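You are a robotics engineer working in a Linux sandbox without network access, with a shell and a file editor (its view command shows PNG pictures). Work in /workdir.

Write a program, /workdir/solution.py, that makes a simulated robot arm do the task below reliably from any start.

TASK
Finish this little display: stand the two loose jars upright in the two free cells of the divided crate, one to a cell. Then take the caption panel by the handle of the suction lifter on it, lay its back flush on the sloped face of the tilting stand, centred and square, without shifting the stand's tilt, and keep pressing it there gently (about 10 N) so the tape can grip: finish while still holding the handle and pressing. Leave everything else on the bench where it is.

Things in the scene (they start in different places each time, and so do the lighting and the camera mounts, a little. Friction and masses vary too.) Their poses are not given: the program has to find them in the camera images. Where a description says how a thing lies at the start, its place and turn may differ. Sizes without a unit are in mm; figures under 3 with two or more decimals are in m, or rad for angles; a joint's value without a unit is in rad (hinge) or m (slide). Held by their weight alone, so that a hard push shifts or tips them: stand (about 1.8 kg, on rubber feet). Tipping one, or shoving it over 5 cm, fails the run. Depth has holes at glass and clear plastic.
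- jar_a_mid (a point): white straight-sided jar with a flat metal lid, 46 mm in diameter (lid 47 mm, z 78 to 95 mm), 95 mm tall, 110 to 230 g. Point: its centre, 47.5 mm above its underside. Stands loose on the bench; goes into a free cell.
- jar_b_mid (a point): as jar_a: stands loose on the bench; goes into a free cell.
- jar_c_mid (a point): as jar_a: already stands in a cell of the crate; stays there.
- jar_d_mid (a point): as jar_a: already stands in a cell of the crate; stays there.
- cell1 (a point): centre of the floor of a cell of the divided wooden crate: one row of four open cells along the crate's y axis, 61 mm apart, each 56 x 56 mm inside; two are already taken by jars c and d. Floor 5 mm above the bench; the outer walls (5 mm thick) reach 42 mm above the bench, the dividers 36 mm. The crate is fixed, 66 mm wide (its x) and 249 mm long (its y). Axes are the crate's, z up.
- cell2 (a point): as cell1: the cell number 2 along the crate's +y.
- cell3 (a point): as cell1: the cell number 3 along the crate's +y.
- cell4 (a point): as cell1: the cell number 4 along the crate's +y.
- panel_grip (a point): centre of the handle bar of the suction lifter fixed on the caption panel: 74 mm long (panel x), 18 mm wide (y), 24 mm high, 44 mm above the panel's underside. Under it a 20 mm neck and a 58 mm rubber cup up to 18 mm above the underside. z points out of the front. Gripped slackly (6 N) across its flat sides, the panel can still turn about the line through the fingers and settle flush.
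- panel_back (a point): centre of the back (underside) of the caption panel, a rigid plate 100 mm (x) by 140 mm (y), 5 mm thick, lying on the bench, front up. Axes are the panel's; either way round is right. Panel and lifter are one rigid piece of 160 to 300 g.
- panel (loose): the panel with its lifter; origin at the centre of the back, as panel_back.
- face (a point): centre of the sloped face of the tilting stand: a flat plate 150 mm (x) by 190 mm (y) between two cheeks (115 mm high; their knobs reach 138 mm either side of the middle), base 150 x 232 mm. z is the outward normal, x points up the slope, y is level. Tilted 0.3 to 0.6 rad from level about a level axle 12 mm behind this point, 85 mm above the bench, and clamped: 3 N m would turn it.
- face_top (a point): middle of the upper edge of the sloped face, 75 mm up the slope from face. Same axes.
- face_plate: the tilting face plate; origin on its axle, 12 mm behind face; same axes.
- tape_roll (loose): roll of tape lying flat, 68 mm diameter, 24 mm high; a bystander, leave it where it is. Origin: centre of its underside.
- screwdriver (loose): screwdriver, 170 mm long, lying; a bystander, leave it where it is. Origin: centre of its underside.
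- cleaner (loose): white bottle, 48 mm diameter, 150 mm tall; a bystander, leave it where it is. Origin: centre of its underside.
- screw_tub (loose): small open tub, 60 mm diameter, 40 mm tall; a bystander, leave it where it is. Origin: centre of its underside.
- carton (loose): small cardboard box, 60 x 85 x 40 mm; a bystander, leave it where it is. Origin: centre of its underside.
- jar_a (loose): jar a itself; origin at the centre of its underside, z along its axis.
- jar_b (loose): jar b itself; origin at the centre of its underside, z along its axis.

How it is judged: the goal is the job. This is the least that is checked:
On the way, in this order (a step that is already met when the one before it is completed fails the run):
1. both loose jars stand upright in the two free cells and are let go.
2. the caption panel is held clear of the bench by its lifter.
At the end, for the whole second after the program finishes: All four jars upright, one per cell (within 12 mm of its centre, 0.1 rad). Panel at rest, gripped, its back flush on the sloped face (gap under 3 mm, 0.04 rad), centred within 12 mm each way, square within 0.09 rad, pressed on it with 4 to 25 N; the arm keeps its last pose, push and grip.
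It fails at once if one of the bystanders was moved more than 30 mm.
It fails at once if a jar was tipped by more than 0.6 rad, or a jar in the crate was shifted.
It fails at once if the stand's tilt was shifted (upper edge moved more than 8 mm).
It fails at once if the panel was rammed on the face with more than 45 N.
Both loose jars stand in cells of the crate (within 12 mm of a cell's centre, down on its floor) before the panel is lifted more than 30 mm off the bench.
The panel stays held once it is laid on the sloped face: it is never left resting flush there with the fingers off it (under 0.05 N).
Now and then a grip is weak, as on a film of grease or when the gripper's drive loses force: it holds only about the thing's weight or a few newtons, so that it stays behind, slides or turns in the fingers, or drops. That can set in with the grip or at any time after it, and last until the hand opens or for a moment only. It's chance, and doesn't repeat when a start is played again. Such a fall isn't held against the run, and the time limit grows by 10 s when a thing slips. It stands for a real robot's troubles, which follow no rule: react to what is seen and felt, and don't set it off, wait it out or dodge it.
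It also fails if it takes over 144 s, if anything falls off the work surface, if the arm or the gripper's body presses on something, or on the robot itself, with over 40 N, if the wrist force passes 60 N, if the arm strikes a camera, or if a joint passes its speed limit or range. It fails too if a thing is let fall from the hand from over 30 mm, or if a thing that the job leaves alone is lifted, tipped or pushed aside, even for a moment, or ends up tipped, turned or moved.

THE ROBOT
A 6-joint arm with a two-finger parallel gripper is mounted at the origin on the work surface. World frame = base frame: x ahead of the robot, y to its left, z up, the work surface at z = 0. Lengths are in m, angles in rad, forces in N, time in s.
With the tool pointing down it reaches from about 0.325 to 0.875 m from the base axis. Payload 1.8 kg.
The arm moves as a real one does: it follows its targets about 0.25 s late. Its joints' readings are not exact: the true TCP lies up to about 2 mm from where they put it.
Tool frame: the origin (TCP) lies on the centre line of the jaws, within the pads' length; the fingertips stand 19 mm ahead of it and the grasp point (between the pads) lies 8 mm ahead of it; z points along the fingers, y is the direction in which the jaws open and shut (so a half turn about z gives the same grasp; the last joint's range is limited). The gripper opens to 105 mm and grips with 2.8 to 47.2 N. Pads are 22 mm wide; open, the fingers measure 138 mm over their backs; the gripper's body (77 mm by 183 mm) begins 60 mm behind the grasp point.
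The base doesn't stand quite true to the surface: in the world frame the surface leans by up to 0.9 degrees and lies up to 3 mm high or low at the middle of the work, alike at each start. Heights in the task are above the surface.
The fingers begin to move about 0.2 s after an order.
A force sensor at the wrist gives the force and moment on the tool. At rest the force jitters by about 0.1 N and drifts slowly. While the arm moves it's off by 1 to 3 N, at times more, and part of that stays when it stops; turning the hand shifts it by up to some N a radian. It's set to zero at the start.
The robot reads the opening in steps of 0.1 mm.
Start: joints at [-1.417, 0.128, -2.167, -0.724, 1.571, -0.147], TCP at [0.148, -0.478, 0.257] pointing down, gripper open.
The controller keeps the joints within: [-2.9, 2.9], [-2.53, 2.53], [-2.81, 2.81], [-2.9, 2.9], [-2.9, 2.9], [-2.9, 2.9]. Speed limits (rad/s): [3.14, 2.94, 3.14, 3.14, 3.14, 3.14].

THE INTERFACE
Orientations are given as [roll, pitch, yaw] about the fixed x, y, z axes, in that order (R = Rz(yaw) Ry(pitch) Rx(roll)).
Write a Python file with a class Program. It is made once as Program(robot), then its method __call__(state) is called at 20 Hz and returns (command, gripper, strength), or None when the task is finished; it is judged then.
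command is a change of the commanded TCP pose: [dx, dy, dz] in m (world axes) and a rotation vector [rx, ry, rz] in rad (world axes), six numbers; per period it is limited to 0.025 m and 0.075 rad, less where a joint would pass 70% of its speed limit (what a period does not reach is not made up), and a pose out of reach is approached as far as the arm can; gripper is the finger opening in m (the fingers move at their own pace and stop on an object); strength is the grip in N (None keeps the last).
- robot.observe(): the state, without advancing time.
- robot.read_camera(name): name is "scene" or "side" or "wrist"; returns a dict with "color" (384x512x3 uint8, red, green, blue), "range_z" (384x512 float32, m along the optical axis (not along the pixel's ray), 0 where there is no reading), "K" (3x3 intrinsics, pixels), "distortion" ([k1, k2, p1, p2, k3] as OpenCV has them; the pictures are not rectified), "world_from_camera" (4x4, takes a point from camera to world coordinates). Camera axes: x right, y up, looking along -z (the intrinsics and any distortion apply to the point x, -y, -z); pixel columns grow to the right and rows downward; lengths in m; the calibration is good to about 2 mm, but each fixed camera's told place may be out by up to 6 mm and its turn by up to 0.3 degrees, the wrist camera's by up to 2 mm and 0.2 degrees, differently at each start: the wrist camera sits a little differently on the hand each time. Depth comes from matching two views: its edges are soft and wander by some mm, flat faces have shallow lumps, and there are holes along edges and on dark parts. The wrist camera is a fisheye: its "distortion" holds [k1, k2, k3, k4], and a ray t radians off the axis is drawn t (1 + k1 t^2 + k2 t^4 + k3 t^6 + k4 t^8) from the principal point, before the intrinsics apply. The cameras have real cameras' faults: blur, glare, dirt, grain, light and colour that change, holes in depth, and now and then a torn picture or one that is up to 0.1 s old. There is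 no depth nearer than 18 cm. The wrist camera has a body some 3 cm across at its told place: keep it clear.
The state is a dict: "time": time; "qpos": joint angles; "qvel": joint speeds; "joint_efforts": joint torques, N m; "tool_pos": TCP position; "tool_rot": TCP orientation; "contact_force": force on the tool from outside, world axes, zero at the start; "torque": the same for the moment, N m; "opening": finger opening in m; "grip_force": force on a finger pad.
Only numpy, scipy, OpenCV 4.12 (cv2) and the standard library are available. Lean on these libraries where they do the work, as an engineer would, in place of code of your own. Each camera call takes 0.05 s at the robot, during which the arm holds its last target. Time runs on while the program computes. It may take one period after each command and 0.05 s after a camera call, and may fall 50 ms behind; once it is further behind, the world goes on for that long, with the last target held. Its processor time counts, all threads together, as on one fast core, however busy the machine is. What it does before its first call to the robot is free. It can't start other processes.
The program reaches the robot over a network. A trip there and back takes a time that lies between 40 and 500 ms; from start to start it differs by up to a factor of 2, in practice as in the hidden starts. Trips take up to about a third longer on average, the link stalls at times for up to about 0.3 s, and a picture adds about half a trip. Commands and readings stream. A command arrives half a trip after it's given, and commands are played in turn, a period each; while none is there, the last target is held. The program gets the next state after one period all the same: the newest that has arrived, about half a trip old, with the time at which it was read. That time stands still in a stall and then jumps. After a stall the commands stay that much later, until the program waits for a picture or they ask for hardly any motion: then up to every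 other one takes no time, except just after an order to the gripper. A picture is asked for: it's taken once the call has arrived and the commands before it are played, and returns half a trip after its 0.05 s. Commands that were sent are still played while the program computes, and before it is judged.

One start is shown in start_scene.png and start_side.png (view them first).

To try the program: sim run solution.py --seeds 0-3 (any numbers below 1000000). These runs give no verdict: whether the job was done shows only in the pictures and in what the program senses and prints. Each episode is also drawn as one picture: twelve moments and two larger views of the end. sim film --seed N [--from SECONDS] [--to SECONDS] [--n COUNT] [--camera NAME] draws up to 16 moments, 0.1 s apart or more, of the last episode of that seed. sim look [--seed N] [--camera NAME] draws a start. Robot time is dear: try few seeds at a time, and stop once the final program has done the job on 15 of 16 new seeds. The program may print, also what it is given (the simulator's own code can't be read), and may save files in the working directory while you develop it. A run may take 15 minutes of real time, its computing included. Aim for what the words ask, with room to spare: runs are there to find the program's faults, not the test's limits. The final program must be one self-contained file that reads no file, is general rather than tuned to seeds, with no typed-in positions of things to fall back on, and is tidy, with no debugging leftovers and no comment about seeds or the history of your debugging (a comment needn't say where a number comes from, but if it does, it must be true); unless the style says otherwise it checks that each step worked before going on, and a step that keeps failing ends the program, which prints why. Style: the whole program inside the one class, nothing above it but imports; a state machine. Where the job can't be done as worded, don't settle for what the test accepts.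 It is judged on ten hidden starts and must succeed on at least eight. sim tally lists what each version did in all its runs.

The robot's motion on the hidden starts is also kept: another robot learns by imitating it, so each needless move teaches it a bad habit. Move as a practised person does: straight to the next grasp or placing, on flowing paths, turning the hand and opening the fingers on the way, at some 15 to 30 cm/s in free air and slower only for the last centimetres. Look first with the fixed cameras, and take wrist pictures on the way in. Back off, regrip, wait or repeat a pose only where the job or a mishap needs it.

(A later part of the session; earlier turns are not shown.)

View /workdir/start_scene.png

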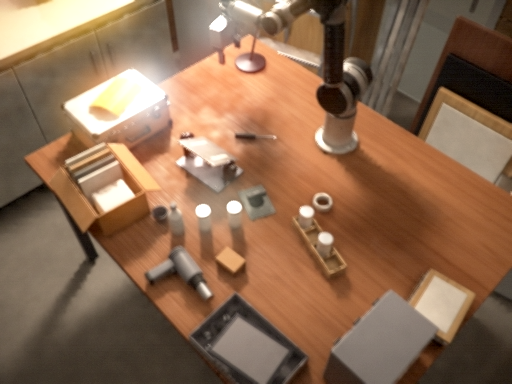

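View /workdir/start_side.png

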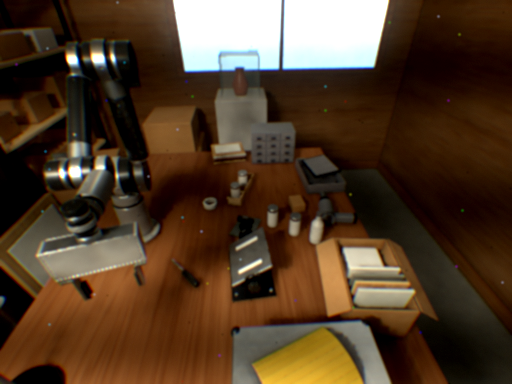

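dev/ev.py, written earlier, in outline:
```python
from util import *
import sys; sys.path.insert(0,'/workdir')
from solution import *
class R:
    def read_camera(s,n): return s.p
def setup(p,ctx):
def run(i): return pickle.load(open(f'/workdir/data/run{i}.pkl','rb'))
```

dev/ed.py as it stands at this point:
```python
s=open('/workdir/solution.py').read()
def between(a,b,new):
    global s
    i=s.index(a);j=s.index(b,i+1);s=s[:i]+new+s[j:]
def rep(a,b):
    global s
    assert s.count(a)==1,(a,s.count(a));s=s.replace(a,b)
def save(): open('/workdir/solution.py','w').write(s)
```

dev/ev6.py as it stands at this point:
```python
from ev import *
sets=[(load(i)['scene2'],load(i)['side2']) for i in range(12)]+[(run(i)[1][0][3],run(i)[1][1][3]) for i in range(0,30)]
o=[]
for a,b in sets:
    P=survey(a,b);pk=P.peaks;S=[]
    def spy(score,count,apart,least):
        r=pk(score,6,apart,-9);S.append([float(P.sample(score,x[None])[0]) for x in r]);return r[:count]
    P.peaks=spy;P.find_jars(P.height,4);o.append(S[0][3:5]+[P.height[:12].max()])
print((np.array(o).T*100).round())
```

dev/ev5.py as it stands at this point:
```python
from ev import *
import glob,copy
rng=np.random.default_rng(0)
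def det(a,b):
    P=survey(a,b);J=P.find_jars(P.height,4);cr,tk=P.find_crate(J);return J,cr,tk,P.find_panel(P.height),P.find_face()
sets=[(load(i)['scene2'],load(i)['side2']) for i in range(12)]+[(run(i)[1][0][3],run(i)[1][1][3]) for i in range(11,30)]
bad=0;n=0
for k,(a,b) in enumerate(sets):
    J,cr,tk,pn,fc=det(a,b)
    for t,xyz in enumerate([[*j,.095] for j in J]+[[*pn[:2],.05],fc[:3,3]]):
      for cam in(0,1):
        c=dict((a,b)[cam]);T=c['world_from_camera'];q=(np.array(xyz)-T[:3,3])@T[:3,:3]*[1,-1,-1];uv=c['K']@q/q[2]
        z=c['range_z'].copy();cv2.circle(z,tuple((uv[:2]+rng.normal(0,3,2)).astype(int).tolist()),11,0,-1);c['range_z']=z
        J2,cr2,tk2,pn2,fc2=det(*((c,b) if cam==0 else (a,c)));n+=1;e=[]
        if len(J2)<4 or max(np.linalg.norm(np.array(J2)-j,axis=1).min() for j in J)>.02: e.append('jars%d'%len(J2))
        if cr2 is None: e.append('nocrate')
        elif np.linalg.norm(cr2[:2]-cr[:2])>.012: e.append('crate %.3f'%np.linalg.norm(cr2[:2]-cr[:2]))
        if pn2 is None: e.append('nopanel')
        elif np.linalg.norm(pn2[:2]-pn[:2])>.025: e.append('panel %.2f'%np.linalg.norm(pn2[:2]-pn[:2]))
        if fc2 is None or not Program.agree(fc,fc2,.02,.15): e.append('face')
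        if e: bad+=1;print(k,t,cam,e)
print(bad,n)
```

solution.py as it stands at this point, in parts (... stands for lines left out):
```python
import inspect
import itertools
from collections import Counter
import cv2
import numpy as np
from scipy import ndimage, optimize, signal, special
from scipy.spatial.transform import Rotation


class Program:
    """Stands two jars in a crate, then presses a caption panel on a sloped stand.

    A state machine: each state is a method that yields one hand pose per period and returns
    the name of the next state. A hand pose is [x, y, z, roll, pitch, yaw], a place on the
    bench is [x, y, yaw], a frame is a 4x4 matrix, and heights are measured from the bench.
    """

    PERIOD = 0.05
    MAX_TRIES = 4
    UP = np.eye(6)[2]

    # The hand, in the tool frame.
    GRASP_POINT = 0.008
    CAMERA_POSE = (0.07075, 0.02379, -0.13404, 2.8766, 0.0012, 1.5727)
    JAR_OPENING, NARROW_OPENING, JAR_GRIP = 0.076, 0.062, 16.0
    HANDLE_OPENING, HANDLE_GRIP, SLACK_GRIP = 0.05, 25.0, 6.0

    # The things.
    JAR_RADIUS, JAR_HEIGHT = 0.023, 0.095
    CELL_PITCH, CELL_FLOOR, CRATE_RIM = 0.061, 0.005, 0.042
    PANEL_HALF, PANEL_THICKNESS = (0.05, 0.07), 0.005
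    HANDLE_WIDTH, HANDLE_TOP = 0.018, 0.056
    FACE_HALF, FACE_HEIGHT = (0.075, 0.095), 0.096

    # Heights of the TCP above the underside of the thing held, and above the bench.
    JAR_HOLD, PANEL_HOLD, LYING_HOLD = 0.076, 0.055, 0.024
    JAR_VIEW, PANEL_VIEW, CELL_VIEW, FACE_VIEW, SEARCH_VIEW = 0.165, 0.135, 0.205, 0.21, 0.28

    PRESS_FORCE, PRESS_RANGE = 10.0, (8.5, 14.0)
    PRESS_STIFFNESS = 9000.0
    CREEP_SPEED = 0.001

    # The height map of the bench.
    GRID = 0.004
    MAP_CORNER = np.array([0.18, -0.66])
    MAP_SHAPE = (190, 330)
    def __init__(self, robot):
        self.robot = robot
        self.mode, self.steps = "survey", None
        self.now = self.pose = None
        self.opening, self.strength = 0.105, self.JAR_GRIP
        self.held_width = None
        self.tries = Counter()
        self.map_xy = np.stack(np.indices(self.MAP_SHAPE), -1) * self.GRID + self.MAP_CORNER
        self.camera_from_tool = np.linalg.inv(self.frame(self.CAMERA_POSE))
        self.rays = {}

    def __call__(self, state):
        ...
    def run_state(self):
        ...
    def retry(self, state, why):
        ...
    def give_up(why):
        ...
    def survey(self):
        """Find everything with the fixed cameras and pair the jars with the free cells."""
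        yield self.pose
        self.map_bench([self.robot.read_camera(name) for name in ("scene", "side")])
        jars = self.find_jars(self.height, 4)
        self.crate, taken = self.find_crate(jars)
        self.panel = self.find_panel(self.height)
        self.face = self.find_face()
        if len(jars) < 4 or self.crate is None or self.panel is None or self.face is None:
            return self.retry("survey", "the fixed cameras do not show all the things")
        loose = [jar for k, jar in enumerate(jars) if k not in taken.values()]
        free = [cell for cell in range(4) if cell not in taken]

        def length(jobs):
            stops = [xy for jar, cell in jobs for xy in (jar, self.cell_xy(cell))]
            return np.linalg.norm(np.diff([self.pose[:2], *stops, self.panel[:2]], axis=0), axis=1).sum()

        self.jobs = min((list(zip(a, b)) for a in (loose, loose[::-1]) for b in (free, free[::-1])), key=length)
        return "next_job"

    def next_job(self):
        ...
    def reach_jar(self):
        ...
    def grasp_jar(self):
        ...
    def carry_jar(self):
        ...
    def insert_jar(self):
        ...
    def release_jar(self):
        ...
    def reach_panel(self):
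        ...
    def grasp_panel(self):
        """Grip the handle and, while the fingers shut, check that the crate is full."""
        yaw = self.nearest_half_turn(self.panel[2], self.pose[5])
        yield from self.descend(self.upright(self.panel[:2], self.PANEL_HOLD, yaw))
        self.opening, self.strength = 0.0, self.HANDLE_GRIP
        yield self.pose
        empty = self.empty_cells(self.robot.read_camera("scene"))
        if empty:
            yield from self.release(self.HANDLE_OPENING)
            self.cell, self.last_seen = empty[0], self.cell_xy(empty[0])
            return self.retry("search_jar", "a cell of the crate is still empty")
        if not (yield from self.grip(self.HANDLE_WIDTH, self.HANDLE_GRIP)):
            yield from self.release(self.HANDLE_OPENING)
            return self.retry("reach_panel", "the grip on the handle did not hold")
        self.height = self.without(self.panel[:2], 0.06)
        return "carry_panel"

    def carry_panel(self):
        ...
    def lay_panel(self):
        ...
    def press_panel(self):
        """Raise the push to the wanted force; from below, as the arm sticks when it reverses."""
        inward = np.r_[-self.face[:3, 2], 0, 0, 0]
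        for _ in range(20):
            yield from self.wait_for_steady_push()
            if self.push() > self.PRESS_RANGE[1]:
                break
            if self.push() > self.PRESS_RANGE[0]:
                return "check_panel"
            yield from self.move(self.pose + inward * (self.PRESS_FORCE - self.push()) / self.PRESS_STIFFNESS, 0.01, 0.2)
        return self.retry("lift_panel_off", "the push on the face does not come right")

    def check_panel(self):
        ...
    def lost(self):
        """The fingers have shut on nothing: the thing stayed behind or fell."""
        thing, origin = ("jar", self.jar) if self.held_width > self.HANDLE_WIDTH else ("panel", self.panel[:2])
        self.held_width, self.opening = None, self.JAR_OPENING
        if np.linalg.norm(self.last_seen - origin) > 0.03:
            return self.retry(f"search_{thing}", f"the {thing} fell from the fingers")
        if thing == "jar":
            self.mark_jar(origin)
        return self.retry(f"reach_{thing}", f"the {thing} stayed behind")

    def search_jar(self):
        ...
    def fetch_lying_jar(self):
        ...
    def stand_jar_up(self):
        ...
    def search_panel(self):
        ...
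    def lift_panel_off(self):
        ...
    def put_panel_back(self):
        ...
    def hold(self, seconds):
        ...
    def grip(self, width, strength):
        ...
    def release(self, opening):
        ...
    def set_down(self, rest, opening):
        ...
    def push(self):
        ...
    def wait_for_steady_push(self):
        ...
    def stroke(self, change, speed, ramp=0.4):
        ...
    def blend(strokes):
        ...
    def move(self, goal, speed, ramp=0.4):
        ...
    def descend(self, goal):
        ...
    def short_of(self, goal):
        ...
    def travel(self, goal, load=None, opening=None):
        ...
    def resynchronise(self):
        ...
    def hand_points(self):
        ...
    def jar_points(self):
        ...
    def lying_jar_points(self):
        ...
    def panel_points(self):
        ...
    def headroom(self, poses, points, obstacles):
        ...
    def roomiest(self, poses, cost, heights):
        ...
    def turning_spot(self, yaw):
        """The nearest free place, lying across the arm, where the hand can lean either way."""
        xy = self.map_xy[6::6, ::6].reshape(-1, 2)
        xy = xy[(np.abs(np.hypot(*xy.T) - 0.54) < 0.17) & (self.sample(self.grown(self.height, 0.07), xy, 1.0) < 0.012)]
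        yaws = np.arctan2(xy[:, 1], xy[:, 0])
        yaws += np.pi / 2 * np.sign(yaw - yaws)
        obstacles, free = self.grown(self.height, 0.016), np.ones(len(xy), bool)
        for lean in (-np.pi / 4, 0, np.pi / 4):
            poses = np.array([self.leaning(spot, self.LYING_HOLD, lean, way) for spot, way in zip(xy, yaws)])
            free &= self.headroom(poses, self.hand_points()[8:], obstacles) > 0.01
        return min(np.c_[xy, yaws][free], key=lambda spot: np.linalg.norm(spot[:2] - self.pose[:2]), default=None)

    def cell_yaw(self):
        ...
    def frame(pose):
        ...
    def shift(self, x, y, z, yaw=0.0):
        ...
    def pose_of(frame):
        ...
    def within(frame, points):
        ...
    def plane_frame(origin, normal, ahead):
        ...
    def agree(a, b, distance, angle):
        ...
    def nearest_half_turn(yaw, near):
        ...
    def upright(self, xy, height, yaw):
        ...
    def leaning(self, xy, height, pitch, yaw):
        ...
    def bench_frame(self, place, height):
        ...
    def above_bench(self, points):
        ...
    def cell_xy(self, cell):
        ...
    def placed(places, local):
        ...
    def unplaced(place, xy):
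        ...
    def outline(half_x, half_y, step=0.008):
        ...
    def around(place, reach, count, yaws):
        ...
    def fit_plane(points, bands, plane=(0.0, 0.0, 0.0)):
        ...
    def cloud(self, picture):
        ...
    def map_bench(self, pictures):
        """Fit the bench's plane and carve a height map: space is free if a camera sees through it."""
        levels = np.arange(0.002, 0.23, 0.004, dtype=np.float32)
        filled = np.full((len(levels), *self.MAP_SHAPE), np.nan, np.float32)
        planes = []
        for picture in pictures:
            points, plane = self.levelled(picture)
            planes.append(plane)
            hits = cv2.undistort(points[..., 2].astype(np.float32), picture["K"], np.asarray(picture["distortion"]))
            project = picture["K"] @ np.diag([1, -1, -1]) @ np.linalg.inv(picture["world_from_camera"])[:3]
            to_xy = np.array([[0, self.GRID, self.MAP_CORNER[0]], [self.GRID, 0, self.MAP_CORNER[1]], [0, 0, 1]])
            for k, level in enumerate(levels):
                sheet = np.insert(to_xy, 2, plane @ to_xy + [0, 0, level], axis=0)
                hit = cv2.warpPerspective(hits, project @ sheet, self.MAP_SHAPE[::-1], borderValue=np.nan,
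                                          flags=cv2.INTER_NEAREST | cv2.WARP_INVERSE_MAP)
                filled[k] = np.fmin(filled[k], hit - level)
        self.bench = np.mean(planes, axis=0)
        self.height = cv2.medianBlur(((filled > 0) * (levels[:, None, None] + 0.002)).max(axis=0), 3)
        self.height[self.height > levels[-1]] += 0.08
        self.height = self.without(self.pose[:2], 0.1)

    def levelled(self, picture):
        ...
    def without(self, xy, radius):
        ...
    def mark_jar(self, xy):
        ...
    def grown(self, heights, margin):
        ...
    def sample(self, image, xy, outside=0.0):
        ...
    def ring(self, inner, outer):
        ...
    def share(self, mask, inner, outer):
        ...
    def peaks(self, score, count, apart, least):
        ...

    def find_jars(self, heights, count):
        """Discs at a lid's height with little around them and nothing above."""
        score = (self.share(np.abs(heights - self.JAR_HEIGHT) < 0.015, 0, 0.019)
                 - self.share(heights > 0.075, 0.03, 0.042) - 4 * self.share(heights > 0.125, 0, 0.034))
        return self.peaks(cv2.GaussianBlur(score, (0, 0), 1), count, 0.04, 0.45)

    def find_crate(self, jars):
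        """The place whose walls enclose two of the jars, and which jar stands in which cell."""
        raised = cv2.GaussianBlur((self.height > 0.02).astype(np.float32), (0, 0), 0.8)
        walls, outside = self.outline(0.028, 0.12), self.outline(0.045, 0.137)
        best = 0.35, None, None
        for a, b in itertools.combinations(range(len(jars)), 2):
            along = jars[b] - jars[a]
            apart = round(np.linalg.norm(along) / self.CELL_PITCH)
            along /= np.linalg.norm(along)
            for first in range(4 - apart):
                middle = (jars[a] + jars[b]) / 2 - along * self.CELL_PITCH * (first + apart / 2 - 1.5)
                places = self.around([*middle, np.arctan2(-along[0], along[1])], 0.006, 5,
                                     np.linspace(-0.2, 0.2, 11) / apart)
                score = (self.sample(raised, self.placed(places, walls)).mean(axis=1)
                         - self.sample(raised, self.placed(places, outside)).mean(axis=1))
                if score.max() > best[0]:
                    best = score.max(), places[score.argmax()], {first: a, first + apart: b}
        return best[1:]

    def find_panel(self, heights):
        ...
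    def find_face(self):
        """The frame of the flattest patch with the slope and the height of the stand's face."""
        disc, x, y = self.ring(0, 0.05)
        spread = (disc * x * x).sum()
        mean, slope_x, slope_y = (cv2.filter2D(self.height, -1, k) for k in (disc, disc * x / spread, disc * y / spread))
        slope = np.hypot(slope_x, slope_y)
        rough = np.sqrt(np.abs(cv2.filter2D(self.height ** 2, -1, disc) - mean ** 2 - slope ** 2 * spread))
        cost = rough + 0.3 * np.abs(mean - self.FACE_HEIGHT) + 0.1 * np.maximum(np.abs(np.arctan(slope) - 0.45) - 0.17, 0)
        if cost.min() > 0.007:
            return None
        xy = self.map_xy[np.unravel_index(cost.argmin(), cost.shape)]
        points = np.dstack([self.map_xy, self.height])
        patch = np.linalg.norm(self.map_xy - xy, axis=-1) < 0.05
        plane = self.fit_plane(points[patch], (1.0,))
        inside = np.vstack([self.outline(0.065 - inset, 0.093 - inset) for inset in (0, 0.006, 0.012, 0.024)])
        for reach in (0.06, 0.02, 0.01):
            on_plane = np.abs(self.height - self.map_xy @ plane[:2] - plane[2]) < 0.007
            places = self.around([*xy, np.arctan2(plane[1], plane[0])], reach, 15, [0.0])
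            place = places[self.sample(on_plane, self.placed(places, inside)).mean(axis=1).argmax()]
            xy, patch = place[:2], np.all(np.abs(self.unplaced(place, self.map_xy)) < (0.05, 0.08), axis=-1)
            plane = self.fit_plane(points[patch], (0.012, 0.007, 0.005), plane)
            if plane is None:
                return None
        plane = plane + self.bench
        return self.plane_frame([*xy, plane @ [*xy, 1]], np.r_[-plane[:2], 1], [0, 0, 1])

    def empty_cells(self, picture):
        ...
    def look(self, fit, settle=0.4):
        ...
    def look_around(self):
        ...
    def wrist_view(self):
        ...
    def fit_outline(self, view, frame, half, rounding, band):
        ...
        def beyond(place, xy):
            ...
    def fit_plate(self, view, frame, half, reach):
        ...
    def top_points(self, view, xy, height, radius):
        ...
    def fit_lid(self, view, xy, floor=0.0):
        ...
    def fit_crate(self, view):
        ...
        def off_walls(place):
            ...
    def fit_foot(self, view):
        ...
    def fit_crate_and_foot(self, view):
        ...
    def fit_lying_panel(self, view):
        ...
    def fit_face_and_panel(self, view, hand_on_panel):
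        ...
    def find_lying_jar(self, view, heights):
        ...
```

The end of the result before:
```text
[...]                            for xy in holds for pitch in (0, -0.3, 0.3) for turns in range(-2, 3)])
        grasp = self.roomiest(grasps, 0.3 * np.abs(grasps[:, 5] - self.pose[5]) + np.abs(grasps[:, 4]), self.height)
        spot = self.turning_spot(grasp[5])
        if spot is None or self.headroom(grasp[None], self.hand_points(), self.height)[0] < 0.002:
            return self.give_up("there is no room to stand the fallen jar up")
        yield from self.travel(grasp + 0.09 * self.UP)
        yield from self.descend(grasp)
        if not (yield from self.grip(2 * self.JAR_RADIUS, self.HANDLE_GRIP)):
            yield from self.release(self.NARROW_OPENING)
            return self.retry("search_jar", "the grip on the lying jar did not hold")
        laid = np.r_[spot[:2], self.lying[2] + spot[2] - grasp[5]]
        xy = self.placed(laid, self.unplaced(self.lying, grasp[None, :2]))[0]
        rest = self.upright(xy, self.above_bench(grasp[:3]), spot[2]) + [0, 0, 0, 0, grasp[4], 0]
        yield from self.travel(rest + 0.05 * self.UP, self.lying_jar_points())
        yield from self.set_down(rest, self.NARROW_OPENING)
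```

```bash
cd /workdir/dev; cat > ev7.py <<'E'
from ev import *
sets=[(load(i)['scene2'],load(i)['side2']) for i in range(12)]+[(run(i)[1][0][3],run(i)[1][1][3]) for i in range(0,30,2)]
rows=[]
for a,b in sets:
    P=survey(a,b);pk=P.peaks;S=[]
    def spy(score,count,apart,least):
        r=pk(score,6,apart,-9);S.extend(r);return r[:count]
    P.peaks=spy;P.find_jars(P.height,4);H=np.pad(P.height,20);t=[]
    print(np.round(S[4],2).tolist(),end='')
    for x in S[3:5]:
        i,j=np.round((x-P.MAP_CORNER)/P.GRID).astype(int);t.append(cv2.resize(cv2.applyColorMap(np.clip(H[i:i+41,j:j+41]/.16*255,0,255).astype('u1'),cv2.COLORMAP_TURBO),(130,130)))
    rows.append(np.vstack(t))
cv2.imwrite('/workdir/pics/w.png',np.vstack([np.hstack(rows[:13]),np.hstack(rows[13:26])]))
E
python3 ev7.py
```

View /workdir/pics/w.png

```text
[0.53, -0.2][0.38, 0.31][0.42, 0.22][0.45, -0.21][0.51, -0.12][0.51, 0.22][0.49, 0.32][0.47, -0.42][0.47, -0.23][0.4, 0.36][0.44, -0.17][0.35, -0.48][0.52, -0.21][0.42, 0.22][0.45, -0.2][0.52, 0.22][0.73, -0.24][0.4, 0.36][0.55, 0.44][0.56, 0.36][0.5, 0.24][0.48, -0.14][0.52, 0.28][0.48, -0.14][0.45, 0.2][0.43, -0.26][0.42, -0.14]
```

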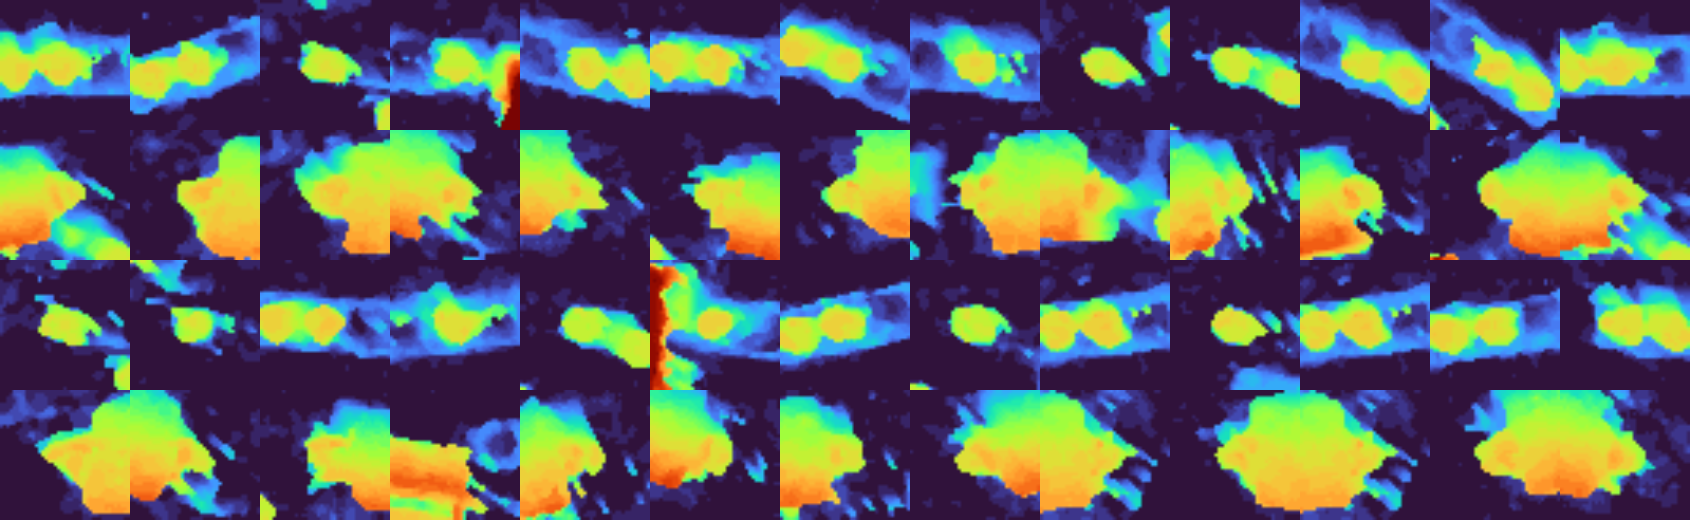

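```bash
cd /workdir/dev; python3 - <<'E'
from ed import *
rep('''        jars = self.find_jars(self.height, 4)
        self.crate, taken = self.find_crate(jars)
        self.panel = self.find_panel(self.height)
        self.face = self.find_face()
        if len(jars) < 4 or self.crate is None or self.panel is None or self.face is None:
            return self.retry("survey", "the fixed cameras do not show all the things")
''','''        self.face, self.panel = self.find_face(), self.find_panel(self.height)
        if self.face is None or self.panel is None:
            return self.retry("survey", "the fixed cameras do not show the stand and the panel")
        jars = self.find_jars(self.height, 4)
        self.crate, taken = self.find_crate(jars)
        if len(jars) < 4 or self.crate is None:
            return self.retry("survey", "the fixed cameras do not show the jars and the crate")
''')
between('        """Discs at a lid','    def find_crate','''        """Discs at a lid's height with little around them and nothing above, off the stand and its knobs."""
        score = (self.share(np.abs(heights - self.JAR_HEIGHT) < 0.015, 0, 0.019)
                 - self.share(heights > 0.075, 0.03, 0.042) - 3 * self.share(heights > 0.118, 0, 0.026))
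        stand = np.abs(self.unplaced(self.pose_of(self.face)[[0, 1, 5]], self.map_xy)) < (0.075, 0.14)
        return self.peaks(cv2.GaussianBlur(score, (0, 0), 1) * ~stand.all(axis=-1), count, 0.04, 0.4)

''')
rep('''            yield from self.move(self.pose + inward * (self.PRESS_FORCE - self.push()) / self.PRESS_STIFFNESS, 0.01, 0.2)
''','''            step = (self.PRESS_FORCE - self.push()) / self.PRESS_STIFFNESS
            yield from self.move(self.pose + inward * step, 0.01, 0.2)
''')
between('        mean, slope_x, slope_y','        if cost.min() > 0.007','''        mean = cv2.filter2D(self.height, -1, disc)
        slope = np.hypot(*(cv2.filter2D(self.height, -1, disc * offset / spread) for offset in (x, y)))
        rough = np.sqrt(np.abs(cv2.filter2D(self.height ** 2, -1, disc) - mean ** 2 - slope ** 2 * spread))
        wrong_tilt = np.maximum(np.abs(np.arctan(slope) - 0.45) - 0.17, 0)
        cost = rough + 0.3 * np.abs(mean - self.FACE_HEIGHT) + 0.1 * wrong_tilt
''')
between('    # The hand, in the tool','    # The things.','''    # The grasp point and the wrist camera's told pose, in the tool frame.
    GRASP_POINT = 0.008
    CAMERA_POSE = (0.07075, 0.02379, -0.13404, 2.8766, 0.0012, 1.5727)

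    # Finger openings and grip forces.
    JAR_OPENING, NARROW_OPENING, HANDLE_OPENING = 0.076, 0.062, 0.05
    JAR_GRIP, FIRM_GRIP, SLACK_GRIP = 16.0, 25.0, 6.0

''')
import ed
ed.s=ed.s.replace('HANDLE_GRIP','FIRM_GRIP')
rep('# Heights of the TCP above the underside of the thing held, and above the bench.','# Heights of the hand above the bench for grasping and for wrist pictures.')
rep('''    PRESS_FORCE, PRESS_RANGE''','''    # Pressing the panel on the face.
    PRESS_FORCE, PRESS_RANGE''')
rep('''        self.held_width = None
        self.tries''','''        self.held_width = self.last_seen = self.free_force = self.tare = None
        self.bench = self.height = self.crate = self.panel = self.face = None
        self.jobs, self.jar, self.cell, self.lying = [], None, None, None
        self.jar_hold = self.foot = self.hand_on_panel = None
        self.tries''')
rep('''    the name of the next state. A hand pose is [x, y, z, roll, pitch, yaw], a place on the
    bench is [x, y, yaw], a frame is a 4x4 matrix, and heights are measured from the bench.
''','''    the name of the next state, or None to end. Without mishaps the order is

        survey, twice (next_job, reach_jar, grasp_jar, carry_jar, insert_jar, release_jar),
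        reach_panel, grasp_panel, carry_panel, lay_panel, press_panel, check_panel.

    A hand pose is [x, y, z, roll, pitch, yaw], a place on the bench is [x, y, yaw], a frame is
    a 4x4 matrix, and heights are measured from the bench. Units are m, rad, N and s.
''')
rep('''        self.height[self.height > levels[-1]] += 0.08
''','''        self.height[self.height > levels[-1]] += 0.08  # What reaches the top level may be taller.
''')
rep('''self.without(self.pose[:2], 0.1)
''','''self.without(self.pose[:2], 0.1)  # The hand is no obstacle to itself.
''')
rep('''        if self.held_width > self.HANDLE_WIDTH''','''''') if False else None
rep('''            free &= self.headroom(poses, self.hand_points()[8:], obstacles) > 0.01
''','''            free &= self.headroom(poses, behind_fingers, obstacles) > 0.01
''')
rep('''        for lean in (-np.pi / 4, 0, np.pi / 4):
''','''        behind_fingers = self.hand_points()[self.hand_points()[:, 2] < 0]
        for lean in (-np.pi / 4, 0, np.pi / 4):
''')
rep('''        yaws = np.arctan2(xy[:, 1], xy[:, 0])
''','''        if not len(xy):
            return None
        yaws = np.arctan2(xy[:, 1], xy[:, 0])
''')
save()
E
sed -i 's/P=survey(a,b);J=/P=survey(a,b);P.face=P.find_face()\n    if P.face is None: return [],None,None,None,None\n    J=/' ev5.py; sed -i 's/P=survey(a,b);pk/P=survey(a,b);P.face=P.find_face();pk/' ev6.py; python3 ev6.py; OMP_NUM_THREADS=1 python3 ev5.py; awk 'length>120' ../solution.py; sed -n '340,$p' ../solution.py
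```

```text
[[77. 77. 89. 87. 84. 79. 79. 89. 83. 88. 74. 73. 63. 77. 84. 78. 78. 78. 82. 79. 84. 74. 86. 72. 81. 80. 81. 86. 86. 78. 78. 86. 88. 76. 78. 88. 83. 73. 72. 89. 93. 74.]
 [30. 25. 21. 35. 43. 37. 30. 23. 28. 39. 37. 34. 33. 26. 38. 38. 34. 34. 34. 27. 38. 44. 30. 50. 34. 33. 30. 30. 33. 43. 43. 33. 31. 40. 43. 31. 38. 26. 34. 32. 32. 45.]
 [ 2.  1.  1.  1.  2.  1.  1.  2.  1.  1.  2.  1.  1. 31.  1.  1. 31.  1.  1.  1.  1.  3.  1.  1.  1.  1. 22.  1.  1.  1.  1.  1.  2.  1.  1.  2.  1.  1.  1.  2.  1.  1.]]
5 4 0 ['panel 0.03']
5 5 1 ['face']
11 4 1 ['nopanel']
12 1 1 ['jars4']
13 3 1 ['jars3', 'nocrate']
16 0 1 ['jars3', 'crate 0.422']
17 2 1 ['jars4']
20 2 1 ['jars4']
22 2 0 ['crate 0.061']
9 372
        xy = self.placed(laid, self.unplaced(self.lying, grasp[None, :2]))[0]
        rest = self.upright(xy, self.above_bench(grasp[:3]), spot[2]) + [0, 0, 0, 0, grasp[4], 0]
        yield from self.travel(rest + 0.05 * self.UP, self.lying_jar_points())
        yield from self.set_down(rest, self.NARROW_OPENING)
        self.lying, self.jar = laid, laid[:2]
        return "stand_jar_up"

    def stand_jar_up(self):
        """Regrip with the hand leaning over the lid, and swing it a quarter turn to the other side."""
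        yaw = self.pose[5]
        lean = np.pi / 4 * np.sign(np.cos(self.lying[2] - yaw))
        yield from self.descend(self.leaning(self.jar, self.LYING_HOLD, lean, yaw))
        if not (yield from self.grip(2 * self.JAR_RADIUS, self.FIRM_GRIP)):
            yield from self.release(self.NARROW_OPENING)
            return self.retry("search_jar", "the grip on the lying jar did not hold")
        rest = self.leaning(self.jar, self.JAR_HEIGHT / 2 - 0.002, -lean, yaw)
        clear = rest + 0.03 * self.UP
        yield from self.pose + self.blend([(0, self.stroke(self.UP * (clear - self.pose), 0.1)),
                                           (8, self.stroke((1 - self.UP) * (clear - self.pose), 0.1))])
        self.strength = self.SLACK_GRIP
        yield from self.set_down(rest, self.JAR_OPENING)
        self.mark_jar(self.jar)
        return "reach_jar"

    def search_panel(self):
        _, heights, _ = yield from self.look_around()
        place = self.find_panel(heights)
        if place is None:
            return self.retry("search_panel", "the panel is not seen lying flat on the bench")
        self.panel = place
        return "reach_panel"

    def lift_panel_off(self):
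        yield from self.move(self.pose + np.r_[0.04 * self.face[:3, 2], 0, 0, 0], 0.1)
        return "carry_panel"

    def put_panel_back(self):
        """Lay the panel where it was, so that it can be gripped afresh."""
        rest = self.upright(self.panel[:2], self.PANEL_HOLD, self.nearest_half_turn(self.panel[2], self.pose[5]))
        yield from self.travel(rest + 0.05 * self.UP, self.panel_points() + [0, 0, 0.02])
        self.strength = self.SLACK_GRIP
        yield from self.set_down(rest, self.HANDLE_OPENING)
        return "reach_panel"

    # ---------------------------------------------------------------- gripping and feeling

    def hold(self, seconds):
        for _ in range(round(seconds / self.PERIOD)):
            yield self.pose

    def grip(self, width, strength):
        """Shut the fingers; tell whether they hold something of this width firmly, without a collision."""
        self.opening, self.strength = 0.0, strength
        slack = set()
        for _ in range(40):
            yield self.pose
            bumped = np.linalg.norm(self.now["contact_force"] - self.free_force) > 16.0
            if bumped or self.now["opening"] < width - 0.004 or len(slack) > 6:
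                return False
            if self.now["opening"] < width + 0.003:
                if self.now["grip_force"] > 0.7 * strength:
                    self.held_width, self.last_seen = width, self.now["tool_pos"][:2]
                    return True
                slack.add(self.now["time"])
        return False

    def release(self, opening):
        """Open the fingers; tell whether they did."""
        self.held_width, self.opening = None, opening
        start = min(self.now["opening"], opening - 0.01)
        for _ in range(40):
            yield self.pose
            if self.now["opening"] > start + 0.004:
                return True
        return False

    def set_down(self, rest, opening):
        yield from self.move(rest, 0.05)
        yield from self.hold(0.3)
        yield from self.release(opening)

    def push(self):
        return self.now["contact_force"] @ self.face[:3, 2] - self.tare

    def wait_for_steady_push(self):
        yield from self.hold(0.6)
        readings = {}
        for _ in range(40):
            yield self.pose
            readings[self.now["time"]] = self.push()
            recent = list(readings.values())[-6:]
            if len(recent) == 6 and abs(np.mean(recent[:3]) - np.mean(recent[3:])) < 0.25:
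                return

    # ---------------------------------------------------------------- motion

    def stroke(self, change, speed, ramp=0.4):
        """Per-period steps that make a change of pose, with eased start and stop."""
        cruise = max(np.linalg.norm(change[:3]) / speed, np.linalg.norm(change[3:]) / 1.1)
        duration = cruise + ramp if cruise > ramp else 2 * np.sqrt(cruise * ramp)
        count = max(int(np.ceil(duration / self.PERIOD)), 2)
        weights = signal.windows.tukey(count + 1, min(1.0, 2 * ramp / (count * self.PERIOD)))[1:-1]
        return np.outer(weights / weights.sum(), change)

    @staticmethod
    def blend(strokes):
        """Sum (first period, steps) strokes that overlap in time into one path of offsets."""
        total = np.zeros((max(first + len(steps) for first, steps in strokes), 6))
        for first, steps in strokes:
            total[first:first + len(steps)] += steps
        return total.cumsum(axis=0)

    def move(self, goal, speed, ramp=0.4):
        yield from self.pose + self.stroke(goal - self.pose, speed, ramp).cumsum(axis=0)

    def descend(self, goal):
        """Line up in the first part of the way down."""
        change, self.free_force = goal - self.pose, self.now["contact_force"]
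        yield from self.pose + self.blend([(0, self.stroke((1 - self.UP) * change, 0.1, 0.25)),
                                           (0, self.stroke(self.UP * change, 0.16))])

    def short_of(self, goal):
        """Stop a little early about the base, which sticks if the correction after a picture reverses it."""
        tangent = np.array([-goal[1], goal[0], 0, 0, 0, 0]) / np.hypot(*goal[:2])
        return goal - tangent * np.clip(tangent @ (goal - self.pose), -0.01, 0.01)

    def travel(self, goal, load=None, opening=None):
        """Rise, cross and sink in one flowing move: the quickest that clears the things on the bench."""
        start = self.pose
        points = self.hand_points() if load is None else np.vstack([self.hand_points(), load])
        obstacles = self.grown(self.height, 0.012)
        across = self.stroke((1 - self.UP) * (goal - start), 0.26)
        plans = []
        for top in max(start[2], goal[2]) + np.arange(0, 0.16, 0.02):
            rise, sink = self.stroke(self.UP * (top - start[2]), 0.2), self.stroke(self.UP * (goal[2] - top), 0.18)
            for lead, trail in itertools.product((0.2, 0.4, 0.6, 0.8), (0.2, 0.5, 0.8)):
                cross_at = int(lead * len(rise))
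                sink_at = max(cross_at + len(across) - int((1 - trail) * len(sink)), len(rise) - 4, 0)
                plans.append((sink_at + len(sink) + 100 * top, [(0, rise), (cross_at, across), (sink_at, sink)]))
        best, best_room = None, -np.inf
        for _, strokes in sorted(plans, key=lambda plan: plan[0]):
            offsets = self.blend(strokes)
            followed = signal.lfilter([0.3], [1, -0.7], offsets, axis=0)[::2]
            under_way = np.linalg.norm(followed * [1, 1, 0, 0.1, 0.1, 0.1], axis=1) > 0.005
            room = self.headroom(start + followed, points, obstacles)[under_way].min(initial=1.0)
            if room > best_room + 0.002:
                best, best_room = start + offsets, room
            if room > 0.024:
                break
        for k, pose in enumerate(best):
            if opening is not None and k == len(best) // 2:
                self.opening = opening
            yield pose

    def resynchronise(self):
        """Adopt the measured pose if the arm has come to rest short of its target, as at a joint limit."""
        error = (np.r_[self.now["tool_pos"], self.now["tool_rot"]] - self.pose + np.pi) % (2 * np.pi) - np.pi
        at_rest = np.abs(self.now["qvel"]).max() < 0.03
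        if at_rest and (np.linalg.norm(error[:3]) > 0.006 or np.linalg.norm(error[3:]) > 0.03):
            self.pose = self.pose + error

    def hand_points(self):
        """Points on the fingers, the gripper's body, the wrist and the wrist camera."""
        reach = (self.held_width or self.opening) / 2
        fingers = [(x, side * (reach + y), 0.019) for x in (-0.011, 0.011) for y in (0, 0.017) for side in (-1, 1)]
        body = itertools.product(np.linspace(-0.039, 0.039, 4), np.linspace(-0.092, 0.092, 9), (-0.052, -0.11))
        wrist = itertools.product((-0.05, 0.05), (-0.03, 0.0, 0.03), (-0.16, -0.2, -0.24))
        camera = np.add(self.CAMERA_POSE[:3], [*itertools.product((-0.018, 0.018), repeat=3)])
        return np.vstack([fingers, *body, *wrist, camera])

    def jar_points(self):
        return np.insert(self.outline(0.02, 0.02, 0.02), 2, self.JAR_HOLD, axis=1)

    def lying_jar_points(self):
        return np.insert(self.outline(0.08, self.JAR_RADIUS, 0.02), 2, 0.045, axis=1)

    def panel_points(self):
        plate = np.vstack([self.outline(*self.PANEL_HALF, 0.02), self.outline(0.02, 0.04, 0.02)])
        return np.insert(plate, 2, self.PANEL_HOLD, axis=1)

    def headroom(self, poses, points, obstacles):
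        """For each hand pose, how far the lowest of the points is above the obstacles."""
        turns = Rotation.from_euler("xyz", poses[:, 3:]).as_matrix()
        world = points @ turns.transpose(0, 2, 1) + poses[:, None, :3]
        return (self.above_bench(world) - self.sample(obstacles, world[..., :2])).min(axis=1)

    def roomiest(self, poses, cost, heights):
        """The cheapest of the poses that suit the arm and leave the hand most room."""
        poses = np.array(poses)
        last_joint = np.arctan2(poses[:, 1], poses[:, 0]) - 0.15 - poses[:, 5]
        cost = cost + 100.0 * (np.abs(last_joint) > 2.65)
        for margin, penalty in ((0.024, 1.0), (0.012, 4.0), (0.004, 10.0)):
            cost += penalty * (self.headroom(poses, self.hand_points(), self.grown(heights, margin)) < 0.005)
        return poses[cost.argmin()]

    def turning_spot(self, yaw):
        """The nearest free place, lying across the arm, where the hand can lean either way."""
        xy = self.map_xy[6::6, ::6].reshape(-1, 2)
        xy = xy[(np.abs(np.hypot(*xy.T) - 0.54) < 0.17) & (self.sample(self.grown(self.height, 0.07), xy, 1.0) < 0.012)]
        if not len(xy):
            return None
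        yaws = np.arctan2(xy[:, 1], xy[:, 0])
        yaws += np.pi / 2 * np.sign(yaw - yaws)
        obstacles, free = self.grown(self.height, 0.016), np.ones(len(xy), bool)
        behind_fingers = self.hand_points()[self.hand_points()[:, 2] < 0]
        for lean in (-np.pi / 4, 0, np.pi / 4):
            poses = np.array([self.leaning(spot, self.LYING_HOLD, lean, way) for spot, way in zip(xy, yaws)])
            free &= self.headroom(poses, behind_fingers, obstacles) > 0.01
        return min(np.c_[xy, yaws][free], key=lambda spot: np.linalg.norm(spot[:2] - self.pose[:2]), default=None)

    def cell_yaw(self):
        """A yaw at which the fingers open across the crate, away from the neighbouring jars."""
        yaws = self.nearest_half_turn(self.crate[2] + np.pi / 2, 0.0) + np.pi * np.arange(-1, 2)
        poses = [self.upright(self.cell_xy(self.cell), self.CELL_FLOOR + self.JAR_HOLD, yaw) for yaw in yaws]
        beside = np.any(np.abs(self.unplaced(self.crate, self.map_xy)) > (0.06, 0.13), axis=-1)
        return self.roomiest(poses, np.abs(yaws - self.pose[5]), self.height * beside)[5]

    # ---------------------------------------------------------------- geometry

    @staticmethod
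    def frame(pose):
        matrix = np.eye(4)
        matrix[:3, :3], matrix[:3, 3] = Rotation.from_euler("xyz", pose[3:]).as_matrix(), pose[:3]
        return matrix

    def shift(self, x, y, z, yaw=0.0):
        return self.frame([x, y, z, 0, 0, yaw])

    @staticmethod
    def pose_of(frame):
        roll, pitch, yaw = Rotation.from_matrix(frame[:3, :3]).as_euler("xyz")
        return np.r_[frame[:3, 3], roll % (2 * np.pi), pitch, yaw]

    @staticmethod
    def within(frame, points):
        return (points - frame[:3, 3]) @ frame[:3, :3]

    @staticmethod
    def plane_frame(origin, normal, ahead):
        z = normal / np.linalg.norm(normal)
        y = np.cross(z, ahead) / np.linalg.norm(np.cross(z, ahead))
        return np.vstack([np.c_[np.cross(y, z), y, z, origin], [0, 0, 0, 1]])

    @staticmethod
    def agree(a, b, distance, angle):
        turn = Rotation.from_matrix(a[:3, :3].T @ b[:3, :3]).magnitude()
        return np.linalg.norm(a[:3, 3] - b[:3, 3]) < distance and turn < angle

    @staticmethod
    def nearest_half_turn(yaw, near):
        return near + (yaw - near + np.pi / 2) % np.pi - np.pi / 2

    def upright(self, xy, height, yaw):
        return np.r_[xy, self.bench @ [*xy, 1] + height, np.pi, 0, yaw]

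    def leaning(self, xy, height, pitch, yaw):
        """The hand pose with this pitch and yaw whose grasp point is at this place and height."""
        pose = self.upright(xy, height, yaw) + [0, 0, 0, 0, pitch, 0]
        return pose - np.r_[self.GRASP_POINT * self.frame(pose)[:3, 2], 0, 0, 0]

    def bench_frame(self, place, height):
        return self.plane_frame(self.upright(place[:2], height, 0)[:3], np.r_[-self.bench[:2], 1],
                                [np.cos(place[2]), np.sin(place[2]), 0])

    def above_bench(self, points):
        return points[..., 2] - points[..., :2] @ self.bench[:2] - self.bench[2]

    def cell_xy(self, cell):
        along = np.array([-np.sin(self.crate[2]), np.cos(self.crate[2])])
        return self.crate[:2] + np.multiply.outer((cell - 1.5) * self.CELL_PITCH, along)

    @staticmethod
    def placed(places, local):
        """Plane points, given in a thing's own axes, for each of the thing's places."""
        x, y, yaw = np.asarray(places).T[..., None]
        cos, sin = np.cos(yaw), np.sin(yaw)
        return np.stack([x + cos * local[:, 0] - sin * local[:, 1], y + sin * local[:, 0] + cos * local[:, 1]], -1)

    @staticmethod
    def unplaced(place, xy):
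        cos, sin = np.cos(place[2]), np.sin(place[2])
        return (xy - place[:2]) @ np.array([[cos, -sin], [sin, cos]])

    @staticmethod
    def outline(half_x, half_y, step=0.008):
        xs, ys = (np.linspace(-half, half, int(2 * half / step) + 2) for half in (half_x, half_y))
< truncated lines 300-390 >
...map_xy - found[-1], axis=-1) < apart, least, score)
        return found

    def find_jars(self, heights, count):
        """Discs at a lid's height with little around them and nothing above, off the stand and its knobs."""
        score = (self.share(np.abs(heights - self.JAR_HEIGHT) < 0.015, 0, 0.019)
                 - self.share(heights > 0.075, 0.03, 0.042) - 3 * self.share(heights > 0.118, 0, 0.026))
        stand = np.abs(self.unplaced(self.pose_of(self.face)[[0, 1, 5]], self.map_xy)) < (0.075, 0.14)
        return self.peaks(cv2.GaussianBlur(score, (0, 0), 1) * ~stand.all(axis=-1), count, 0.04, 0.4)

    def find_crate(self, jars):
        """The place whose walls enclose two of the jars, and which jar stands in which cell."""
        raised = cv2.GaussianBlur((self.height > 0.02).astype(np.float32), (0, 0), 0.8)
        walls, outside = self.outline(0.028, 0.12), self.outline(0.045, 0.137)
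        best = 0.35, None, None
        for a, b in itertools.combinations(range(len(jars)), 2):
            along = jars[b] - jars[a]
            apart = round(np.linalg.norm(along) / self.CELL_PITCH)
            along /= np.linalg.norm(along)
            for first in range(4 - apart):
                middle = (jars[a] + jars[b]) / 2 - along * self.CELL_PITCH * (first + apart / 2 - 1.5)
                places = self.around([*middle, np.arctan2(-along[0], along[1])], 0.006, 5,
                                     np.linspace(-0.2, 0.2, 11) / apart)
                score = (self.sample(raised, self.placed(places, walls)).mean(axis=1)
                         - self.sample(raised, self.placed(places, outside)).mean(axis=1))
                if score.max() > best[0]:
                    best = score.max(), places[score.argmax()], {first: a, first + apart: b}
        return best[1:]

    def find_panel(self, heights):
        """A bar at the handle's height with only the flat plate around it."""
        bar, raised = np.abs(heights - 0.052) < 0.014, heights > 0.025
        top = self.outline(0.03, 0.003)
        plate = np.vstack([self.outline(0.046, 0.026), self.outline(0.048, 0.06, 0.016)])
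        best = 0.4, None
        for xy in self.peaks(self.share(bar, 0, 0.012) - 2 * self.share(raised, 0.044, 0.056), 5, 0.05, 0.0):
            places = self.around([*xy, 0], 0.012, 7, np.arange(0, np.pi, 0.13))
            score = (self.sample(bar, self.placed(places, top)).mean(axis=1)
                     - 3 * self.sample(raised, self.placed(places, plate), 1.0).mean(axis=1))
            if score.max() > best[0]:
                best = score.max(), places[score.argmax()]
        return best[1]

    def find_face(self):
        """The frame of the flattest patch with the slope and the height of the stand's face."""
        disc, x, y = self.ring(0, 0.05)
        spread = (disc * x * x).sum()
        mean = cv2.filter2D(self.height, -1, disc)
        slope = np.hypot(*(cv2.filter2D(self.height, -1, disc * offset / spread) for offset in (x, y)))
        rough = np.sqrt(np.abs(cv2.filter2D(self.height ** 2, -1, disc) - mean ** 2 - slope ** 2 * spread))
        wrong_tilt = np.maximum(np.abs(np.arctan(slope) - 0.45) - 0.17, 0)
        cost = rough + 0.3 * np.abs(mean - self.FACE_HEIGHT) + 0.1 * wrong_tilt
        if cost.min() > 0.007:
            return None
        xy = self.map_xy[np.unravel_index(cost.argmin(), cost.shape)]
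        points = np.dstack([self.map_xy, self.height])
        patch = np.linalg.norm(self.map_xy - xy, axis=-1) < 0.05
        plane = self.fit_plane(points[patch], (1.0,))
        inside = np.vstack([self.outline(0.065 - inset, 0.093 - inset) for inset in (0, 0.006, 0.012, 0.024)])
        for reach in (0.06, 0.02, 0.01):
            on_plane = np.abs(self.height - self.map_xy @ plane[:2] - plane[2]) < 0.007
            places = self.around([*xy, np.arctan2(plane[1], plane[0])], reach, 15, [0.0])
            place = places[self.sample(on_plane, self.placed(places, inside)).mean(axis=1).argmax()]
            xy, patch = place[:2], np.all(np.abs(self.unplaced(place, self.map_xy)) < (0.05, 0.08), axis=-1)
            plane = self.fit_plane(points[patch], (0.012, 0.007, 0.005), plane)
            if plane is None:
                return None
        plane = plane + self.bench
        return self.plane_frame([*xy, plane @ [*xy, 1]], np.r_[-plane[:2], 1], [0, 0, 1])

    def empty_cells(self, picture):
        """The cells where a fixed camera looks down through the place of a lid."""
        points, plane = self.levelled(picture)
        eye = picture["world_from_camera"][:3, 3]
        points = points[points[..., 2] < 0.11]
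        lid = self.CELL_FLOOR + self.JAR_HEIGHT
        crossing = eye[:2] + (points[:, :2] - eye[:2]) * ((eye[2] - lid) / (eye[2] - points[:, 2]))[:, None]
        seen = [points[np.linalg.norm(crossing - self.cell_xy(cell), axis=1) < 0.016, 2] for cell in range(4)]
        return [cell for cell, z in enumerate(seen) if len(z) > 25 and np.percentile(z, 85) < 0.07]

    # ---------------------------------------------------------------- wrist camera

    def look(self, fit, settle=0.4):
        """Let the arm catch up, take a wrist picture and fit it; a second one if that fails."""
        yield from self.hold(settle)
        for _ in range(2):
            found = fit(self.wrist_view())
            yield self.pose
            if found is not None:
                break
        self.resynchronise()
        return found

    def look_around(self):
        """A view from high over where a thing was last seen, its height map and where it shows bare bench.

        If the hand is there already it turns, so that the gripper hides another part of the bench.
        """
        self.opening = self.JAR_OPENING
        goal = self.upright(self.last_seen, self.SEARCH_VIEW, self.pose[5])
        if np.linalg.norm(goal - self.pose) < 0.01:
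            goal[5] += 2.0 * np.sign(np.arctan2(goal[1], goal[0]) - goal[5])
        yield from self.travel(goal)
        view = yield from self.look(lambda view: view)
        cells = np.round((view["points"][:, :2] - self.MAP_CORNER) / self.GRID).astype(int)
        on_map = np.all((cells >= 0) & (cells < self.MAP_SHAPE), axis=1)
        heights = np.full(self.MAP_SHAPE, -1.0, np.float32)
        np.maximum.at(heights, tuple(cells[on_map].T), self.above_bench(view["points"][on_map]))
        return view, cv2.medianBlur(np.maximum(heights, 0), 3), np.abs(heights) < 0.01

    def wrist_view(self):
        """Points, colours, eye and hand frame of a wrist picture, which also renews the bench's plane."""
        picture = self.robot.read_camera("wrist")
        camera = picture["world_from_camera"]
        points = self.cloud(picture)
        apart = np.linalg.norm(points[..., :2] - camera[:2, 3], axis=-1)
        plane = self.fit_plane(points[apart < 0.3][::7], (0.012, 0.005, 0.003, 0.002), self.bench)
        if plane is not None:
            self.bench = plane
        return {"points": points[apart < 0.45], "colors": picture["color"][apart < 0.45],
                "eye": camera[:3, 3], "hand": camera @ self.camera_from_tool}

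    def fit_outline(self, view, frame, half, rounding, band):
        """Slide a flat top's frame in its plane so that rays end on it inside its outline and pass outside.

        The outline is a rectangle of these half sizes with rounded corners. None if it doesn't fit.
        """
        points, eye = self.within(frame, view["points"]), self.within(frame, view["eye"])
        points = points[points[:, 2] < band]
        crossing = eye[:2] + (points[:, :2] - eye[:2]) * (eye[2] / (eye[2] - points[:, 2]))[:, None]
        on_top = points[:, 2] > -band

        def beyond(place, xy):
            excess = np.abs(self.unplaced(place, xy)) - half + rounding
            return np.linalg.norm(np.maximum(excess, 0), axis=1) + np.minimum(excess.max(axis=1), 0) - rounding

        place = np.zeros(3)
        for blur, stride in ((0.004, 5), (0.001, 1)):
            edge = np.flatnonzero(np.abs(beyond(place, crossing)) < 6 * blur)[::stride]
            if min(on_top[edge].sum(), (~on_top[edge]).sum()) < 20:
                return None
            place = optimize.least_squares(
                lambda p: np.r_[special.expit(-beyond(p, crossing[edge]) / blur) - on_top[edge], p[2]],
                place, x_scale=(0.002, 0.002, 0.03), ftol=1e-3, max_nfev=12).x
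        if np.mean((beyond(place, crossing[edge]) < 0) == on_top[edge]) < 0.8:
            return None
        return frame @ self.shift(*place[:2], 0, place[2])

    def fit_plate(self, view, frame, half, reach):
        """Fit a rectangular plate's plane, then its edges, starting within reach of this frame."""
        points = self.within(frame, view["points"])
        inside = np.all(np.abs(points[:, :2]) < np.subtract(half, 0.008), axis=1)
        plane = self.fit_plane(points[inside], (reach, reach / 2, 0.003, 0.002, 0.002))
        if plane is None:
            return None
        frame = frame @ self.plane_frame([0, 0, plane[2]], np.r_[-plane[:2], 1], [1, 0, 0])
        return self.fit_outline(view, frame, half, 0.0, 0.0025)

    def top_points(self, view, xy, height, radius):
        """Places of the points at this height in the patch nearest to xy."""
        points = view["points"]
        points = points[np.abs(self.above_bench(points) - height) < 0.004, :2]
        for _ in range(3):
            patch = points[np.linalg.norm(points - xy, axis=1) < radius]
            if len(patch) < 80:
                return None
            xy = patch.mean(axis=0)
        return patch

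    def fit_lid(self, view, xy, floor=0.0):
        """The centre of a lid near xy: a full, flat disc of the right size with nothing above it."""
        top, radius = floor + self.JAR_HEIGHT, self.JAR_RADIUS + 0.0005
        lid = self.top_points(view, xy, top, 0.032)
        if lid is None:
            return None
        frame = self.fit_outline(view, self.bench_frame([*lid.mean(axis=0), 0], top), (radius, radius), radius, 0.003)
        if frame is None:
            return None
        points = self.within(frame, view["points"])
        middle = points[(np.linalg.norm(points[:, :2], axis=1) < 0.014) & (points[:, 2] > -0.02), 2]
        return frame[:2, 3] if len(middle) > 40 and np.mean(np.abs(middle) < 0.003) > 0.85 else None

    def fit_crate(self, view):
        """Refine the crate's place by laying the points at wall height on its walls and dividers."""
        points = view["points"]
        height, local = self.above_bench(points), self.unplaced(self.crate, points[:, :2])
        walls = points[(height > 0.02) & (height < 0.046) & np.all(np.abs(local) < (0.048, 0.14), axis=1), :2]
        if len(walls) < 100:
            return None

        def off_walls(place):
            x, y = np.abs(self.unplaced(place, walls)).T
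            side = np.hypot(x - self.CELL_PITCH / 2, np.maximum(y - 2 * self.CELL_PITCH, 0))
            cross = np.hypot(np.maximum(x - self.CELL_PITCH / 2, 0),
                             y - np.minimum(np.round(y / self.CELL_PITCH), 2) * self.CELL_PITCH)
            return np.maximum(np.minimum(side, cross) - 0.002, 0)

        place = self.crate
        for scale in (0.005, 0.0015):
            place = optimize.least_squares(off_walls, place, loss="cauchy", f_scale=scale,
                                           x_scale=(0.002, 0.002, 0.02), max_nfev=25).x
        return place if np.mean(off_walls(place) < 0.002) > 0.6 else None

    def fit_foot(self, view):
        """The centre of the held jar's underside in the tool frame."""
        points = self.within(view["hand"], view["points"])
        points = points[(np.linalg.norm(points[:, :2], axis=1) < 0.05) & (points[:, 2] < self.jar_hold + 0.04)]
        wall = points[np.abs(points[:, 2] - self.jar_hold + 0.014) < 0.014, :2]
        if len(wall) < 30:
            return None
        centre = optimize.least_squares(lambda c: np.linalg.norm(wall - c, axis=1) - self.JAR_RADIUS, np.zeros(2),
                                        loss="cauchy", f_scale=0.001, x_scale=0.002).x
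        on_wall = np.abs(np.linalg.norm(points[:, :2] - centre, axis=1) - self.JAR_RADIUS) < 0.0015
        if on_wall.sum() < 30:
            return None
        lowest = np.percentile(points[on_wall, 2], 96)
        slid_down = lowest > self.jar_hold + 0.005
        return np.r_[centre, lowest if slid_down else self.jar_hold]

    def fit_crate_and_foot(self, view):
        crate, foot = self.fit_crate(view), self.fit_foot(view)
        return None if crate is None or foot is None else (crate, foot)

    def fit_lying_panel(self, view):
        handle = self.top_points(view, self.panel[:2], self.HANDLE_TOP, 0.05)
        if handle is None:
            return None
        along = np.linalg.eigh(np.cov(handle.T))[1][:, 1]
        guess = self.bench_frame([*handle.mean(axis=0), np.arctan2(along[1], along[0])], self.PANEL_THICKNESS)
        frame = self.fit_plate(view, guess, self.PANEL_HALF, 0.005)
        return None if frame is None else self.pose_of(frame)[[0, 1, 5]]

    def fit_face_and_panel(self, view, hand_on_panel):
        """The face's frame, and the hand's frame as seen from the back of the panel that it holds."""
        to_front = self.shift(0, 0, self.PANEL_THICKNESS)
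        face = self.fit_plate(view, self.face, self.FACE_HALF, 0.015)
        front = self.fit_plate(view, view["hand"] @ np.linalg.inv(hand_on_panel) @ to_front, self.PANEL_HALF, 0.01)
        return None if face is None or front is None else (face, to_front @ np.linalg.inv(front) @ view["hand"])

    def find_lying_jar(self, view, heights):
        """The place of a new ridge of a lying jar's size, its yaw pointing to the lid."""
        ridges = ndimage.binary_opening(np.abs(heights - 2 * self.JAR_RADIUS + 0.003) < 0.008, np.ones((4, 4)))
        labels, count = ndimage.label(ridges)
        sizes = ndimage.sum_labels(self.height < 0.025, labels, np.arange(1, count + 1))
        if sizes.max(initial=0) < 60:
            return None
        patch = self.grown((labels == sizes.argmax() + 1).astype(np.float32), 0.004)
        top = np.abs(self.above_bench(view["points"]) - 2 * self.JAR_RADIUS + 0.001) < 0.005
        top &= self.sample(patch, view["points"][:, :2]) > 0.5
        xy, colors = view["points"][top, :2], view["colors"][top].astype(float)
        axis = np.linalg.eigh(np.cov(xy.T))[1][:, 1]
        along = (xy - xy.mean(axis=0)) @ axis
        ends = np.percentile(along, [1, 99])
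        if abs(ends[1] - ends[0] - self.JAR_HEIGHT) > 0.015:
            return None
        body = np.median(colors[np.abs(along - ends.mean()) < 0.025], axis=0)
        unlike = [np.abs(colors[np.abs(along - ends.mean() - side * 0.038) < 0.006] - body).mean() for side in (-1, 1)]
        to_lid = axis * np.sign(unlike[1] - unlike[0])
        return np.r_[xy.mean(axis=0) + ends.mean() * axis, np.arctan2(to_lid[1], to_lid[0])]
```

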